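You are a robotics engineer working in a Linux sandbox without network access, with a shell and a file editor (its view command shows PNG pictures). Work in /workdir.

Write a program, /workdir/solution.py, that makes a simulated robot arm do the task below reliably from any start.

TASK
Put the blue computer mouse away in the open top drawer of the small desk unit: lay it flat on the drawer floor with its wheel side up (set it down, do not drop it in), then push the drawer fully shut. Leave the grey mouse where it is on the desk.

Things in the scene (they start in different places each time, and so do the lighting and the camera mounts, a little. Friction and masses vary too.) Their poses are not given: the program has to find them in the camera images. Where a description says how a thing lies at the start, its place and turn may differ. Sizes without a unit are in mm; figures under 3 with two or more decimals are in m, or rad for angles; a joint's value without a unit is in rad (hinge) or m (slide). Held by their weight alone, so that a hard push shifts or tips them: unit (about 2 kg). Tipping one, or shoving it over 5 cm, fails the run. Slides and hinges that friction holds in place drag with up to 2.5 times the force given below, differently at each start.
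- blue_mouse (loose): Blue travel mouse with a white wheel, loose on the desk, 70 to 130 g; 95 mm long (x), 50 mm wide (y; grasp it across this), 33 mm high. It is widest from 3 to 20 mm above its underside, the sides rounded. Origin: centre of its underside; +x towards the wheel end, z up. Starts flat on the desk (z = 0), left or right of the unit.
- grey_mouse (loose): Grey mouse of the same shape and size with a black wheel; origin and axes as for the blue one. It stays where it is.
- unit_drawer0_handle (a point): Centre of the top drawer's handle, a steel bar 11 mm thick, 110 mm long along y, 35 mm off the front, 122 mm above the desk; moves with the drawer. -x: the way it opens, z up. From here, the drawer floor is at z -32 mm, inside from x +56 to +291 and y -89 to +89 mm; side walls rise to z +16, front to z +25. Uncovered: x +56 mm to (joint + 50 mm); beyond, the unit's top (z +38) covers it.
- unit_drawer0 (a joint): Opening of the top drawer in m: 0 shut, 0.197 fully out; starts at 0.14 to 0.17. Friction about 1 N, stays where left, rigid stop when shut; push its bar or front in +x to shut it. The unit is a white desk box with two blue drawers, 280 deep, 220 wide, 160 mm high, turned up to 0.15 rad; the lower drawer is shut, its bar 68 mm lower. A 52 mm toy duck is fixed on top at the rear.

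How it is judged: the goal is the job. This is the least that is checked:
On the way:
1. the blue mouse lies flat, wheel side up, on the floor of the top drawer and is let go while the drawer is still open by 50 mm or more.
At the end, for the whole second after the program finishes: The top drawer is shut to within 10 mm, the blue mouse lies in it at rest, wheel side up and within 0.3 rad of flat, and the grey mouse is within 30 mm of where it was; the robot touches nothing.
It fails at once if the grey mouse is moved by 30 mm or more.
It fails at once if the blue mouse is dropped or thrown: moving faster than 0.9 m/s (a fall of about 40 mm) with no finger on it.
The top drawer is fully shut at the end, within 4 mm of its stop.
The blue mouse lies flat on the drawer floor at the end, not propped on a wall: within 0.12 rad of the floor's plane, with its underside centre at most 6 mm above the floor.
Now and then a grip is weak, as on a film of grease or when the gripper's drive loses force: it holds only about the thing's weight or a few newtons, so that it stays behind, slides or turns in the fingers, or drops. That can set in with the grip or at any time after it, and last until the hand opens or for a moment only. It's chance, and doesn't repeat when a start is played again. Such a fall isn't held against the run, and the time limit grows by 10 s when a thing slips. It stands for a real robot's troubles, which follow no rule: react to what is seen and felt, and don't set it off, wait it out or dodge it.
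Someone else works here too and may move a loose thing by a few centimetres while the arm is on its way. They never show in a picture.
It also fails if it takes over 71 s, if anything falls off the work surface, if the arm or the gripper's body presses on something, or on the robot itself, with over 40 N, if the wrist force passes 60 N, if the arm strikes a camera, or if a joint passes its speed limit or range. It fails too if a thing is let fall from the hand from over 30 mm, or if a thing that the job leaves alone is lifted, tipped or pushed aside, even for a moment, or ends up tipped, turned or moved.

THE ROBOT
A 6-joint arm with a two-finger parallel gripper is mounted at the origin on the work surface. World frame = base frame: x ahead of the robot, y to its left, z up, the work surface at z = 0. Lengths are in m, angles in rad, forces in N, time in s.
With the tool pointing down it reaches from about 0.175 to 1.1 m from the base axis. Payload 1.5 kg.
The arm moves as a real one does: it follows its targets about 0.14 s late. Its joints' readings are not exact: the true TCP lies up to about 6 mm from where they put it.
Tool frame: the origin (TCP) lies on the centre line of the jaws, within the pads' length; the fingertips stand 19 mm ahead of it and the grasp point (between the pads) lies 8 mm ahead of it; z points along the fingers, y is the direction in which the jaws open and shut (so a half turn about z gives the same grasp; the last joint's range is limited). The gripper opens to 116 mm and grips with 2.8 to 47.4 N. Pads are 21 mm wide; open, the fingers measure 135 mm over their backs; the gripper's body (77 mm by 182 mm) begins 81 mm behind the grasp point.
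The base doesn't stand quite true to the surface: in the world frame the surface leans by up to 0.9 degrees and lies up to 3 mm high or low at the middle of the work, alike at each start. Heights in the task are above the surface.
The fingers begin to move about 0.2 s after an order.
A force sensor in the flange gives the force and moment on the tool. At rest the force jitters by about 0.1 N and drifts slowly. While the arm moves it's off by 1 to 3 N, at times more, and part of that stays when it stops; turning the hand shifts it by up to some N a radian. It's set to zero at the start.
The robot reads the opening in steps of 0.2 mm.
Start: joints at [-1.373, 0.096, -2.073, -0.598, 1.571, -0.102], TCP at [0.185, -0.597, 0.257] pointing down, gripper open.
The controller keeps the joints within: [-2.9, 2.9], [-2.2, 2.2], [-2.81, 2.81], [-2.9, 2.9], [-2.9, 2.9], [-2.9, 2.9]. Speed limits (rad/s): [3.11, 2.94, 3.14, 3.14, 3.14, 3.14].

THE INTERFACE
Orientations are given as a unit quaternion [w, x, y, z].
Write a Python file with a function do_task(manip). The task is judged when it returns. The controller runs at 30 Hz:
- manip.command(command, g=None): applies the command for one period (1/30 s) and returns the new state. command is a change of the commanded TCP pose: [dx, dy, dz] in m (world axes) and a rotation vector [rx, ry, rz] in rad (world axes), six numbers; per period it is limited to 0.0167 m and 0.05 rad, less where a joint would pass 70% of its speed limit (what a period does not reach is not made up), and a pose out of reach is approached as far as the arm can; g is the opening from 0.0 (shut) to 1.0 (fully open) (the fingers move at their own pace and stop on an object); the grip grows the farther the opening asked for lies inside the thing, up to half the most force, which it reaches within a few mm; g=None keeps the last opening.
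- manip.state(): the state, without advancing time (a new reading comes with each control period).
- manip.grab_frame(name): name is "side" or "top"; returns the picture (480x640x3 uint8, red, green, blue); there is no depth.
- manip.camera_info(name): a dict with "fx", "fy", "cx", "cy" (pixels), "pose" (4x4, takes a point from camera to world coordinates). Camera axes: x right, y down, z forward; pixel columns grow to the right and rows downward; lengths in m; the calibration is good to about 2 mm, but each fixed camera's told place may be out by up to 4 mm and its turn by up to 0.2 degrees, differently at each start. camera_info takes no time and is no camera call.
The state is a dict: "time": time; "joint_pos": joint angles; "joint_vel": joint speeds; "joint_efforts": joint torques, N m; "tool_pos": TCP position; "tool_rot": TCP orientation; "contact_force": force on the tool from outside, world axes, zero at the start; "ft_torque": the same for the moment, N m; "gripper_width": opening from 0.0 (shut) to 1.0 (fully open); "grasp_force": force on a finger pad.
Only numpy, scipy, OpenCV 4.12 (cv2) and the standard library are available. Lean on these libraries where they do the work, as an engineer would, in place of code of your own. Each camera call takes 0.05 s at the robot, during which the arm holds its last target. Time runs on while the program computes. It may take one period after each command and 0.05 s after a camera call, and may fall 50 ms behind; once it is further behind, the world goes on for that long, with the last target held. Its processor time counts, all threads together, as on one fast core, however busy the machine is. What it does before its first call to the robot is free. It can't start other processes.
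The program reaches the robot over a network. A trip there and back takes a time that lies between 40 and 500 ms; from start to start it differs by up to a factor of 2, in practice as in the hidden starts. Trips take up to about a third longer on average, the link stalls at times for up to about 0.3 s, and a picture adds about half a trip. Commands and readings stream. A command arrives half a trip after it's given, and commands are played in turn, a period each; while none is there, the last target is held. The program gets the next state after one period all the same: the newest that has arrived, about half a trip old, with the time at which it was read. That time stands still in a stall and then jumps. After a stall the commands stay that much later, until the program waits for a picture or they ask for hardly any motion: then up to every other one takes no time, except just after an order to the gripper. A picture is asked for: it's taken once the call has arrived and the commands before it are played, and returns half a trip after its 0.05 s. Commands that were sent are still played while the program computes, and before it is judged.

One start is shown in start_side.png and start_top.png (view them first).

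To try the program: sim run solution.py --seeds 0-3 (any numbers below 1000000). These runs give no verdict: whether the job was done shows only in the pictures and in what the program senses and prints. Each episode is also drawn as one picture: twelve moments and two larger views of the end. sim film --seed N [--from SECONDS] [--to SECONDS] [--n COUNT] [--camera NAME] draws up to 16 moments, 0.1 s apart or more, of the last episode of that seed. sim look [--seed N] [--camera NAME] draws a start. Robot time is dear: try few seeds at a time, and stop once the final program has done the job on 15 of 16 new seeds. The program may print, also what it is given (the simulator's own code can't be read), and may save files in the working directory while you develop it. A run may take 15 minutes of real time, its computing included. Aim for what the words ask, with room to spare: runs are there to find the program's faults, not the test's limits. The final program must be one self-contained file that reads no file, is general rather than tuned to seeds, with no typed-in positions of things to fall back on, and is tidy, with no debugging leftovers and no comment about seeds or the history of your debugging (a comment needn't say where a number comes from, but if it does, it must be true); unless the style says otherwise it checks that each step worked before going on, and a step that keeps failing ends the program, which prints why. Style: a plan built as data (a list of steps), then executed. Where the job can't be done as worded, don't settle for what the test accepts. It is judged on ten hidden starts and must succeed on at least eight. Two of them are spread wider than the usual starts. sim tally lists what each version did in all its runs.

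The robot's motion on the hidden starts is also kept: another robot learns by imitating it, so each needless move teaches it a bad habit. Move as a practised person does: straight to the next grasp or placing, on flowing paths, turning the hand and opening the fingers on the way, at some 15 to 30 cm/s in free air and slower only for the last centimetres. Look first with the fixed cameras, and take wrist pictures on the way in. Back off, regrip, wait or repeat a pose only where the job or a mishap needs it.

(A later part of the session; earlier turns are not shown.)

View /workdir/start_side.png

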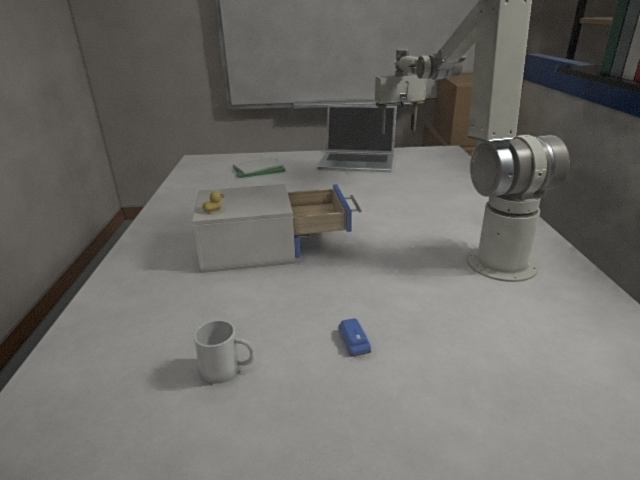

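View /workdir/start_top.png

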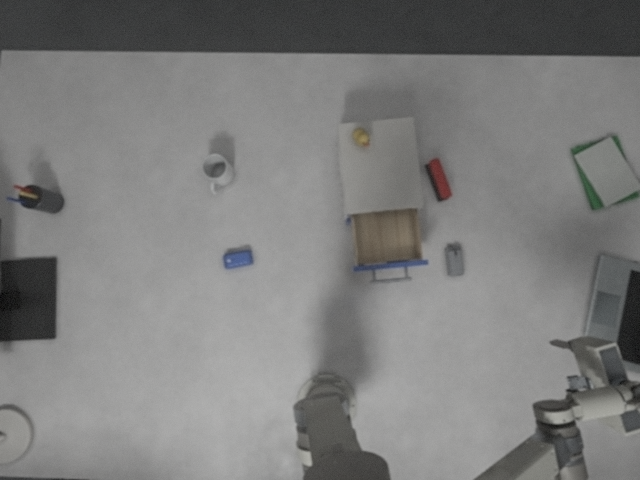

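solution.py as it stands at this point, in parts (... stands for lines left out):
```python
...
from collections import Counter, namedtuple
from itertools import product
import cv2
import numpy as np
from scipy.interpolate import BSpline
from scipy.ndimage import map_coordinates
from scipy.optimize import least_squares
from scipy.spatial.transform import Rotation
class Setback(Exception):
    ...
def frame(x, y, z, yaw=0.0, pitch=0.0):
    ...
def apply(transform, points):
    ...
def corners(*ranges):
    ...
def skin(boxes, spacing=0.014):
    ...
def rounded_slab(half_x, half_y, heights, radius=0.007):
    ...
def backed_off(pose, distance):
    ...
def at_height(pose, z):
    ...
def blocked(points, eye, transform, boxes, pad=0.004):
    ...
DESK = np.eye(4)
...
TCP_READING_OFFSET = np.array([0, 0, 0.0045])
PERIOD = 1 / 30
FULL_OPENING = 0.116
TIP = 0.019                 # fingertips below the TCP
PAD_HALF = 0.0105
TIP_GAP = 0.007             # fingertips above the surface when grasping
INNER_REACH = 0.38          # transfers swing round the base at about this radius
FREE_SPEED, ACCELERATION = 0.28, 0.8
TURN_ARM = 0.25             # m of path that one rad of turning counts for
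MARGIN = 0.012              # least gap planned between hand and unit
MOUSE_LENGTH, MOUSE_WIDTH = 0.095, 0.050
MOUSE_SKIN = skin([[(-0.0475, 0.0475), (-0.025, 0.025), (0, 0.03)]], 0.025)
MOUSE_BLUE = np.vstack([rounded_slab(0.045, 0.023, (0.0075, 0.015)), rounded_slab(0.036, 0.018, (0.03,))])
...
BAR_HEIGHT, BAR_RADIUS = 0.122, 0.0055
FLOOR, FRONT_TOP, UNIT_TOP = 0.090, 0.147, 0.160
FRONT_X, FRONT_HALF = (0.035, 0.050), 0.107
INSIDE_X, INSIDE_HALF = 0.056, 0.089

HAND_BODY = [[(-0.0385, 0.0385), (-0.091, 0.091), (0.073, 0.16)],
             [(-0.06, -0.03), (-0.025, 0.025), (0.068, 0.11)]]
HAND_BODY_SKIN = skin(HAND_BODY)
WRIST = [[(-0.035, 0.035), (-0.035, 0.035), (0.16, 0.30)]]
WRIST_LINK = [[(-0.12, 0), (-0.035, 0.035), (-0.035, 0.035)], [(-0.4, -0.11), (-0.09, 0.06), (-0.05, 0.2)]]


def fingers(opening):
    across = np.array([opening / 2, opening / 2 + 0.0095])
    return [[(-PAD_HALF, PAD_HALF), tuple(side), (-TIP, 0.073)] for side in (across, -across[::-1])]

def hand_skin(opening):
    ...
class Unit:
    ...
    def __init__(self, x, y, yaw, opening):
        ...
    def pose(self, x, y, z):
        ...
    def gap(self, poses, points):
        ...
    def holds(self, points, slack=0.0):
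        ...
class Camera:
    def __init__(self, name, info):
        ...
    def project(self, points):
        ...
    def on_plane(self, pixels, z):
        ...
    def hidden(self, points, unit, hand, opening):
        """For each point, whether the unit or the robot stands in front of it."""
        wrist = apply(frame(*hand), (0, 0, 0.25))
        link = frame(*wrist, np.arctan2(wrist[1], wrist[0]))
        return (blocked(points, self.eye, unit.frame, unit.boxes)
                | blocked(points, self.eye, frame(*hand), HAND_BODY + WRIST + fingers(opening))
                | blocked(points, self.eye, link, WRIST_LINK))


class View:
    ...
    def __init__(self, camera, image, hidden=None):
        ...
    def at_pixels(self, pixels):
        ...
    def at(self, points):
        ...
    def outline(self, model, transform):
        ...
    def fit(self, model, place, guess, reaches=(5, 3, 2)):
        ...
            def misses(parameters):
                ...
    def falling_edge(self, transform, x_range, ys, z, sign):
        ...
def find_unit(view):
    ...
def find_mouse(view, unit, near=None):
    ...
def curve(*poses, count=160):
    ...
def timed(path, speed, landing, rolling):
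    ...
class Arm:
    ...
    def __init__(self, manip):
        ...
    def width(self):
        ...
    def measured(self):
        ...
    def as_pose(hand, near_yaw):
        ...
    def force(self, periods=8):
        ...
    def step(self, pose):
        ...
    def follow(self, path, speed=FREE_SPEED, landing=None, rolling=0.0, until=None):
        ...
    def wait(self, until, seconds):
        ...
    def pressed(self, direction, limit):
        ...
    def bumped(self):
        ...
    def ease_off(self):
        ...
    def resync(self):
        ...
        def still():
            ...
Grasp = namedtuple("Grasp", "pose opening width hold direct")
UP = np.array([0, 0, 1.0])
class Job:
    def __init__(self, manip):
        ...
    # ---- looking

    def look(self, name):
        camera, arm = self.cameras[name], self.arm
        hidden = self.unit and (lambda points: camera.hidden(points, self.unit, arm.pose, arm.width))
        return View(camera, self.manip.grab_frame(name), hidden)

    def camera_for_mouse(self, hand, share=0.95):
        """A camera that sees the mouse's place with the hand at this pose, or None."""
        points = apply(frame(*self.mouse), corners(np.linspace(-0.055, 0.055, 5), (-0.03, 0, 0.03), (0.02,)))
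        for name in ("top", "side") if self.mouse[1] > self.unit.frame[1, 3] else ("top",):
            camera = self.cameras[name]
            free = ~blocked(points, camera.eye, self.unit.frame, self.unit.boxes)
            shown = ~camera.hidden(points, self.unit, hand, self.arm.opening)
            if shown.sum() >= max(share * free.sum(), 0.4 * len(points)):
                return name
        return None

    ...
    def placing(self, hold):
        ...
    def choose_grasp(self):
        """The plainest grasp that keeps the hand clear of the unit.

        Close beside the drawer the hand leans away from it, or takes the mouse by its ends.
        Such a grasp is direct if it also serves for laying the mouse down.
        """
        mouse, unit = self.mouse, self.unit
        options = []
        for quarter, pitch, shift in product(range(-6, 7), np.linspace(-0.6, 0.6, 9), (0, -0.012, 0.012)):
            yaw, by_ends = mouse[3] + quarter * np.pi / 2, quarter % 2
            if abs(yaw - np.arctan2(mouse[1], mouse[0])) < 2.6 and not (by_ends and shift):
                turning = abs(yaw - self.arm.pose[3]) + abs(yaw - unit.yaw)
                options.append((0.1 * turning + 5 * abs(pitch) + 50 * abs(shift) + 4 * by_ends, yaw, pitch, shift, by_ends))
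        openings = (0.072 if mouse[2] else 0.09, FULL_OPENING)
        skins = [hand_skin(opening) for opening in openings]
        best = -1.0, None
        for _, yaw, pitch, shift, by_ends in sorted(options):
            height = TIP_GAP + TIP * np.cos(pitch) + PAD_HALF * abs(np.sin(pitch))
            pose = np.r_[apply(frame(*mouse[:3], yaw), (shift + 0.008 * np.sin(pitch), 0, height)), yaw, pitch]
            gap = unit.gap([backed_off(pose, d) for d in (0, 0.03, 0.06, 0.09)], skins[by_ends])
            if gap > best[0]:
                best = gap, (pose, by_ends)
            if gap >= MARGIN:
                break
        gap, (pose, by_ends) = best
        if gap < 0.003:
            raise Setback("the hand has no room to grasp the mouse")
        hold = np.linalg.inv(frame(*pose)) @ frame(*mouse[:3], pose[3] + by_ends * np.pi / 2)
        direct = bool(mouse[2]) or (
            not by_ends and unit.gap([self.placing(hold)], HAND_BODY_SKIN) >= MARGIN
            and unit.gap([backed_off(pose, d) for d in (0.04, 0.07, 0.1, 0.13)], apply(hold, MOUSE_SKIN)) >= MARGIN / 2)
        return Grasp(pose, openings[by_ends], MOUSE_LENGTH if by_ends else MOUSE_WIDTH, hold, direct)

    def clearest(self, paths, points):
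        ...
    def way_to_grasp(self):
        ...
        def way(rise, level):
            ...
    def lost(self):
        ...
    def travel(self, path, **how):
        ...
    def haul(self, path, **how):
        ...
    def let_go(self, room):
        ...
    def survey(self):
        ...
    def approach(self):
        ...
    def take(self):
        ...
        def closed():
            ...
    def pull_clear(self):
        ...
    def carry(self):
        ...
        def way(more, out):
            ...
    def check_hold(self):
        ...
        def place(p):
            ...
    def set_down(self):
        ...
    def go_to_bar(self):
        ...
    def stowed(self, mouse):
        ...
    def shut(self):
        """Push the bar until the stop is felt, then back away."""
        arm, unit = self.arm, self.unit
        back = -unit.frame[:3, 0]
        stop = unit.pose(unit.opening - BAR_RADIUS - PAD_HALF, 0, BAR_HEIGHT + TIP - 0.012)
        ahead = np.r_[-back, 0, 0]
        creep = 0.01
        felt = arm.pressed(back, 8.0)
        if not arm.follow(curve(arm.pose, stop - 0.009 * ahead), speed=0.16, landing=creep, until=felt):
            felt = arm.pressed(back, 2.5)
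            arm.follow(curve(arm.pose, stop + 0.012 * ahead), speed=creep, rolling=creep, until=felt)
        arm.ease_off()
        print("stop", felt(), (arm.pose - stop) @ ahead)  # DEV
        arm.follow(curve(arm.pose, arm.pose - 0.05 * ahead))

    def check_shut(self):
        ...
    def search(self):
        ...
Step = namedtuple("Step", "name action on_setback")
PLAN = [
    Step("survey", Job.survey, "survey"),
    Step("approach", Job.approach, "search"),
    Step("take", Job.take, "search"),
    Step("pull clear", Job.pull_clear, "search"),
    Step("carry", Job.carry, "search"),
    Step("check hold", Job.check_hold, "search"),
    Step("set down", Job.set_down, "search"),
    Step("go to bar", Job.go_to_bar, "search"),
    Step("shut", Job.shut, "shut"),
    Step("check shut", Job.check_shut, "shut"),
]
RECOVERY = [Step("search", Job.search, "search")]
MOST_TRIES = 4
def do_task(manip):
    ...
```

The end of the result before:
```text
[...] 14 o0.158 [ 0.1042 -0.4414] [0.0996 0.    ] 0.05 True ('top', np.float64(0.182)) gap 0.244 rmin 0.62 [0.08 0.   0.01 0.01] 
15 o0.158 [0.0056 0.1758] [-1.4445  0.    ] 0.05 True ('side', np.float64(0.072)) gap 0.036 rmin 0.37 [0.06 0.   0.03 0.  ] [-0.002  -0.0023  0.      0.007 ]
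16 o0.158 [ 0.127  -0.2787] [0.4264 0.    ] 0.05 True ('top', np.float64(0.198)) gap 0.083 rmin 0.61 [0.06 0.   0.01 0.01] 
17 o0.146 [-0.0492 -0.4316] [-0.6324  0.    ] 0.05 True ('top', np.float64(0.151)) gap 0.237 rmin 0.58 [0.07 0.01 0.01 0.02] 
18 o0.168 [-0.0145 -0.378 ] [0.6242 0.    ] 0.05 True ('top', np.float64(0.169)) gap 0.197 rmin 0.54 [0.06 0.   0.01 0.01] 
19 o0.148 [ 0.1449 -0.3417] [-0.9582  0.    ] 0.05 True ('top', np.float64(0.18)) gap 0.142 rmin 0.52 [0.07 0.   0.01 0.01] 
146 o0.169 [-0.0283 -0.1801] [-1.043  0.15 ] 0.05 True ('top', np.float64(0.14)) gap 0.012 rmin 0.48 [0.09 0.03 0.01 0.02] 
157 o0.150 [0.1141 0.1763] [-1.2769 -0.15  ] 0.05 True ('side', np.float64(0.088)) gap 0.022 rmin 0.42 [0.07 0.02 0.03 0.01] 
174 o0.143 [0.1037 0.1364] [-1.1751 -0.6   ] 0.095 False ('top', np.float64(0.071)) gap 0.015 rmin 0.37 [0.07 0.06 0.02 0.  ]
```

```bash
cd /workdir; cat > dev/tail.py <<'E'

_real = do_task
class _P:
    def __init__(s,m): s.m=m; s.log=[]; s.fr=[]
    def state(s): return s.m.state()
    def camera_info(s,n): return s.m.camera_info(n)
    def grab_frame(s,n):
        f=s.m.grab_frame(n); s.fr.append((n,f,s.m.state())); return f
    def command(s,c,g=None):
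        r=s.m.command(c,g); s.log.append((r['time'],*r['tool_pos'],*r['contact_force'],r['gripper_width']*116,r['grasp_force'],g*116,*c)); return r
def do_task(m):
    import pickle,time
    np.set_printoptions(precision=4,suppress=True,linewidth=200)
    p=_P(m)
    try: _real(p)
    finally:
        f='/workdir/dev/r_%d.pkl'%(int(m.camera_info('top')['pose'][0,3]*1e6))
        pickle.dump(dict(log=np.array(p.log),fr=p.fr,info={n:m.camera_info(n) for n in('top','side')}),open(f,'wb')); print(f)
E
cat > dev/go.sh <<'E'
cd /workdir; cat solution.py dev/tail.py > dev/run.py; sim run dev/run.py --seeds $1
E
sh dev/go.sh 0-2
```

```text
seed 0: ran (18.39 s)
  peaks (forces smoothed over 0.04 s; joint_speed as a share of its limit): {'wrist_N': 6.84, 'joint_speed': 0.25}
  printed:
    0.00 survey
    0.00 approach
    second look side [-0.0068  0.      0.      0.0141] 0.115
    4.36 take
    grasp [ 0.56   0.39   0.026 -0.595  0.   ] True 0.05
    6.41 carry
    8.81 check hold
    hold [ 0.002  -0.0061  0.0217] 0.9402985074626866
    8.81 set down
    touch True 0.0005761244316382363
    11.62 go to bar
    in drawer (array([0.1375, 0.0032, 0.09  ]), np.float64(3.1293910012934045))
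    13.02 shut
    stop True 0.002026816783801171
    16.76 check shut
    left -0.003500000000000031
    The blue mouse is in the drawer and the drawer is shut.
    /workdir/dev/r_415876.pkl
seed 1: ran (17.27 s)
  peaks (forces smoothed over 0.04 s; joint_speed as a share of its limit): {'wrist_N': 7.46, 'joint_speed': 0.3}
  printed:
    0.00 survey
    0.00 approach
    second look top [-0.0001  0.0002  0.      0.0057] 0.148
    1.77 take
    grasp [ 0.45  -0.363  0.026 -2.111  0.   ] True 0.05
    4.09 carry
    7.42 check hold
    hold [-0.0006  0.001   0.033 ] 0.7671232876712328
    7.42 set down
    touch True -8.450309511701115e-05
    10.32 go to bar
    in drawer (array([0.1303, 0.009 , 0.09  ]), np.float64(-0.006728162303497459))
    11.72 shut
    stop True 0.0053337775588865564
    15.68 check shut
    left -0.0010000000000000286
    The blue mouse is in the drawer and the drawer is shut.
    /workdir/dev/r_400864.pkl
seed 2: ran (15.84 s)
  peaks (forces smoothed over 0.04 s; joint_speed as a share of its limit): {'wrist_N': 7.79, 'joint_speed': 0.3}; upsets: ['blue_mouse was moved 19 mm at 2.2 s']
  printed:
    0.00 survey
    0.00 approach
    second look top [ 0.0166 -0.009   0.     -0.0053] 0.183
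    2.15 take
    grasp [ 0.514 -0.293  0.026  0.393  0.   ] True 0.05
    4.78 carry
    6.95 check hold
    hold [-0.0037  0.     -0.0111] 0.8181818181818182
    6.95 set down
    touch True 0.0008717081411685756
    9.56 go to bar
    in drawer (array([0.1314, 0.0027, 0.09  ]), np.float64(3.146093667933023))
    10.96 shut
    stop True -0.0005368486327345643
    14.29 check shut
    left -0.0030000000000000304
    The blue mouse is in the drawer and the drawer is shut.
    /workdir/dev/r_410543.pkl
seed 0 drawn, picture: /workdir/pics/film_28_0.png
seed 1 drawn, picture: /workdir/pics/film_28_1.png
seed 2 drawn, picture: /workdir/pics/film_28_2.png
3 run
```

View /workdir/pics/film_28_0.png

```bash
cd /workdir/dev; cat > plot.py <<'E'
import sys,pickle,numpy as np,cv2
d=pickle.load(open(sys.argv[1],'rb'));L=d['log'];t=L[:,0];W=1800
sp=np.r_[0,np.linalg.norm(np.diff(L[:,1:4],axis=0),axis=1)/np.maximum(np.diff(t),1/30)]
rows=[]
for name,Y,lo,hi in(('speed,z',np.c_[sp,L[:,3]],0,.35),('force',L[:,4:7],-10,10),('width,grip,cmd',L[:,7:10],0,120)):
    im=np.full((220,W,3),255,'u1')
    for s in range(int(t[-1])+1): x=int(s/t[-1]*W);cv2.line(im,(x,0),(x,220),(220,220,220));cv2.putText(im,str(s),(x,215),0,.4,(0,0,0))
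    for k in range(Y.shape[1]): cv2.polylines(im,[np.c_[t/t[-1]*W,210-(Y[:,k]-lo)/(hi-lo)*200].astype('i4')],False,[(0,0,255),(0,150,0),(255,0,0)][k])
    cv2.putText(im,'%s %g..%g'%(name,lo,hi),(5,15),0,.5,(0,0,0));rows.append(im)
F=[cv2.resize(f[60:420,100:580,::-1],(600,450)) for n,f,s in d['fr'][1:10]]
while len(F)%3: F.append(F[0]*0)
cv2.imwrite('z.png',np.vstack(rows+[np.hstack(F[i:i+3]) for i in range(0,len(F),3)]))
E
python3 plot.py r_410543.pkl
```

View /workdir/dev/z.png

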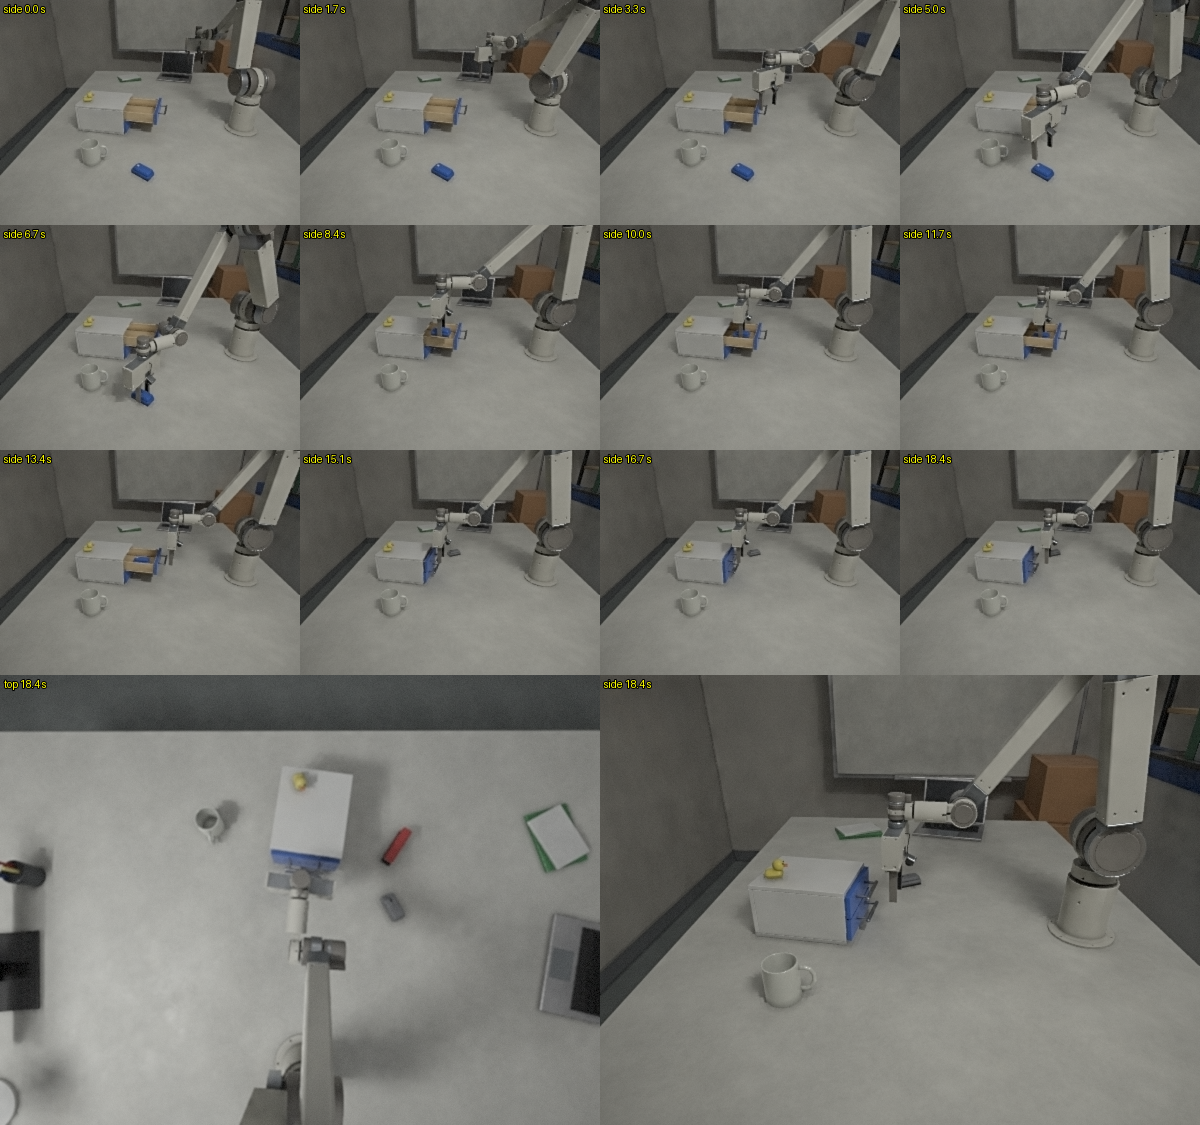

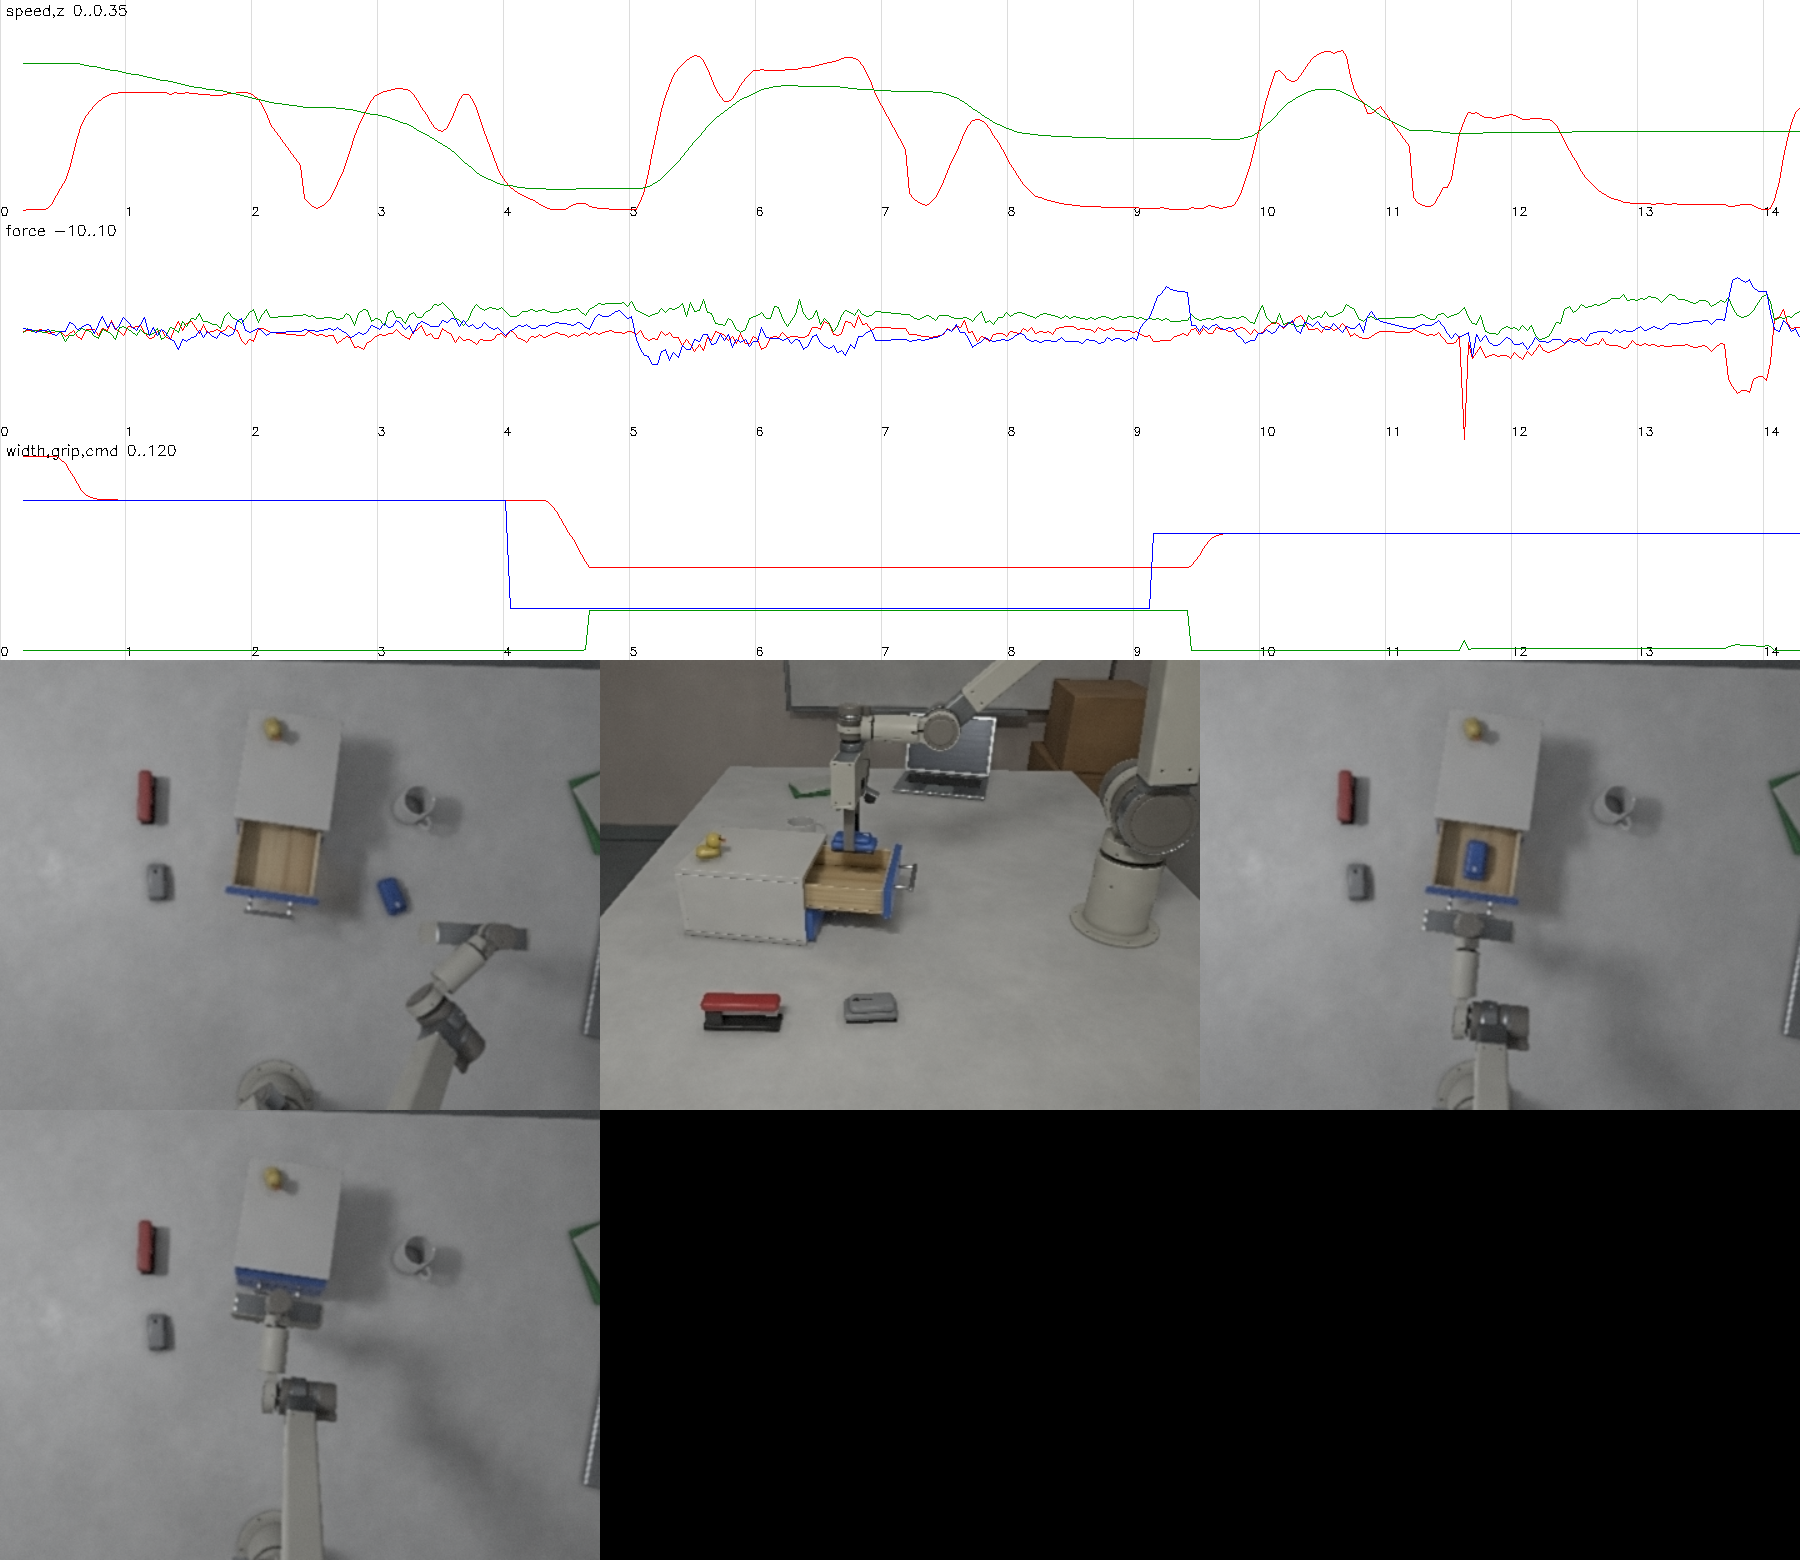

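```bash
cd /workdir; python3 - <<'E'
s=open('solution.py').read()
def rep(a,b):
    global s
    assert s.count(a)==1,a
    s=s.replace(a,b)
rep('''        creep = 0.01
        felt = arm.pressed(back, 8.0)
        if not arm.follow(curve(arm.pose, stop - 0.009 * ahead), speed=0.16, landing=creep, until=felt):
            felt = arm.pressed(back, 2.5)
            arm.follow(curve(arm.pose, stop + 0.012 * ahead), speed=creep, rolling=creep, until=felt)
        arm.ease_off()
''','''        meet, creep = 0.06, 0.012

        def felt():
            rise = (arm.force(2) - np.median(arm.forces[-24:-6], axis=0)) @ back
            return rise > (1.8 if (stop - arm.pose) @ ahead < 0.01 else 10)

        legs = ((arm.pose + 0.022 * ahead, meet, meet, 0), (stop - 0.006 * ahead, 0.18, creep, meet),
                (stop + 0.014 * ahead, creep, creep, creep))
        for goal, speed, landing, rolling in legs:
            if arm.follow(curve(arm.pose, goal), speed, landing, rolling, until=felt):
                break
        arm.ease_off()
''')
rep('''        for quarter, pitch, shift in product(range(-6, 7), np.linspace(-0.6, 0.6, 9), (0, -0.012, 0.012)):
            yaw, by_ends = mouse[3] + quarter * np.pi / 2, quarter % 2
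''','''        for quarter, pitch, shift in product(range(-6, 7), np.linspace(-0.6, 0.6, 9), (0, -0.012, 0.012)):
            yaw, by_ends = mouse[3] + quarter * np.pi / 2, quarter % 2
''')
rep('''        openings = (0.072 if mouse[2] else 0.09, FULL_OPENING)
''','''        openings = (0.072 if mouse[2] else 0.085, FULL_OPENING)
''')
rep('''        return Grasp(pose, openings[by_ends], MOUSE''','''        roomy = unit.gap([backed_off(pose, d) for d in (0, 0.05, 0.1)], skins[1]) >= MARGIN
        return Grasp(pose, openings[by_ends or roomy], MOUSE''')
rep('''def camera_for_mouse(self, hand, share=0.95):''','''def camera_for_mouse(self, hand):''')
rep('max(share * free.sum()','max(0.9 * free.sum()')
rep('''HAND_BODY + WRIST + fingers''','''HAND_OUTLINE + fingers''')
rep('''WRIST = [[(-0.035, 0.035), (-0.035, 0.035), (0.16, 0.30)]]
''','''HAND_OUTLINE = [[(-0.024, 0.024), (-0.091, 0.091), (0.073, 0.16)], HAND_BODY[1],
                [(-0.03, 0.03), (-0.03, 0.03), (0.16, 0.30)]]
''')
open('solution.py','w').write(s)
E
sh dev/go.sh 15,146,157,174 2>&1 | grep -v drawn
```

```text
seed 15: ran (17.57 s, 0.05 s of it while the program computed)
  peaks (forces smoothed over 0.04 s; joint_speed as a share of its limit): {'wrist_N': 5.38, 'joint_speed': 0.38}
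  printed:
    0.00 survey
    0.00 approach
    second look side [-0.0019 -0.0018  0.      0.016 ] 0.071
    4.12 take
    grasp [ 0.473  0.293  0.026 -1.436  0.   ] True 0.05
    6.05 carry
    8.52 check hold
    hold [-0.0062 -0.0046 -0.0245] 0.6712328767123288
    8.52 set down
    touch True 0.00044211530169173396
    11.17 go to bar
    in drawer (array([0.1335, 0.0019, 0.09  ]), np.float64(3.134953422930786))
    12.60 shut
    stop True 0.004433743120417312
    16.07 check shut
    left -0.001500000000000029
    The blue mouse is in the drawer and the drawer is shut.
    /workdir/dev/r_406150.pkl
seed 146: ran (15.69 s)
  peaks (forces smoothed over 0.04 s; joint_speed as a share of its limit): {'wrist_N': 7.82, 'joint_speed': 0.25}
  printed:
    0.00 survey
    0.00 approach
    second look top [-0.      0.0005  0.      0.001 ] 0.13
    2.08 take
    grasp [ 0.45  -0.195  0.027 -1.046  0.15 ] True 0.05
    4.47 carry
    6.74 check hold
    hold [-0.0115  0.0003 -0.0006] 0.76
    6.74 set down
    touch True 0.0006850961362554614
    9.36 go to bar
    in drawer (array([0.1455, 0.0056, 0.09  ]), np.float64(3.1435121168685343))
    10.83 shut
    stop True 0.0016182527770268167
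    14.16 check shut
    left -0.0005000000000000282
    The blue mouse is in the drawer and the drawer is shut.
    /workdir/dev/r_404519.pkl
seed 157: ran (18.55 s, 0.07 s of it while the program computed)
  peaks (forces smoothed over 0.04 s; joint_speed as a share of its limit): {'wrist_N': 6.23, 'joint_speed': 0.37}; upsets: ['blue_mouse was moved 33 mm at 3.4 s']
  printed:
    0.00 survey
    0.00 approach
    second look side [ 0.007   0.0403  0.     -0.0106] 0.072
    4.50 take
    grasp [ 0.642  0.288  0.026 -1.283  0.   ] True 0.05
    6.85 carry
    9.12 check hold
    hold [ 0.0024 -0.0032  0.0013] 0.7710843373493976
    9.12 set down
    touch True 0.0007135223944856744
    11.86 go to bar
    in drawer (array([ 0.1286, -0.0031,  0.09  ]), np.float64(3.1459211772790754))
    13.26 shut
    stop False 0.0060532641493632865
    16.96 check shut
    left -0.004000000000000031
    The blue mouse is in the drawer and the drawer is shut.
    /workdir/dev/r_414102.pkl
seed 174: ran (24.05 s, 0.06 s of it while the program computed)
  peaks (forces smoothed over 0.04 s; joint_speed as a share of its limit): {'wrist_N': 7.09, 'joint_speed': 0.33}; upsets: ['blue_mouse was moved 31 mm at 3.5 s']
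  printed:
    0.00 survey
    0.00 approach
    second look top [-0.0313  0.0021  0.     -0.0181] 0.071
    4.52 take
    grasp [ 0.491  0.288  0.029 -1.226 -0.45 ] False 0.095
    6.38 pull clear
    7.78 search
    9.08 approach
    second look side [ 0.     -0.0001  0.     -0.0048] 0.097
    10.55 take
    grasp [0.444 0.378 0.026 0.352 0.   ] True 0.05
    13.18 carry
    15.11 check hold
    hold [ 0.0039  0.0022 -0.013 ] 0.7912087912087912
    15.11 set down
    touch True 0.0014939048137316002
    17.48 go to bar
    in drawer (array([ 0.1281, -0.001 ,  0.09  ]), np.float64(3.1465008688743255))
    18.88 shut
    stop True 0.006341061306149735
    22.48 check shut
    left -0.0030000000000000304
    The blue mouse is in the drawer and the drawer is shut.
    /workdir/dev/r_430689.pkl
4 run
```

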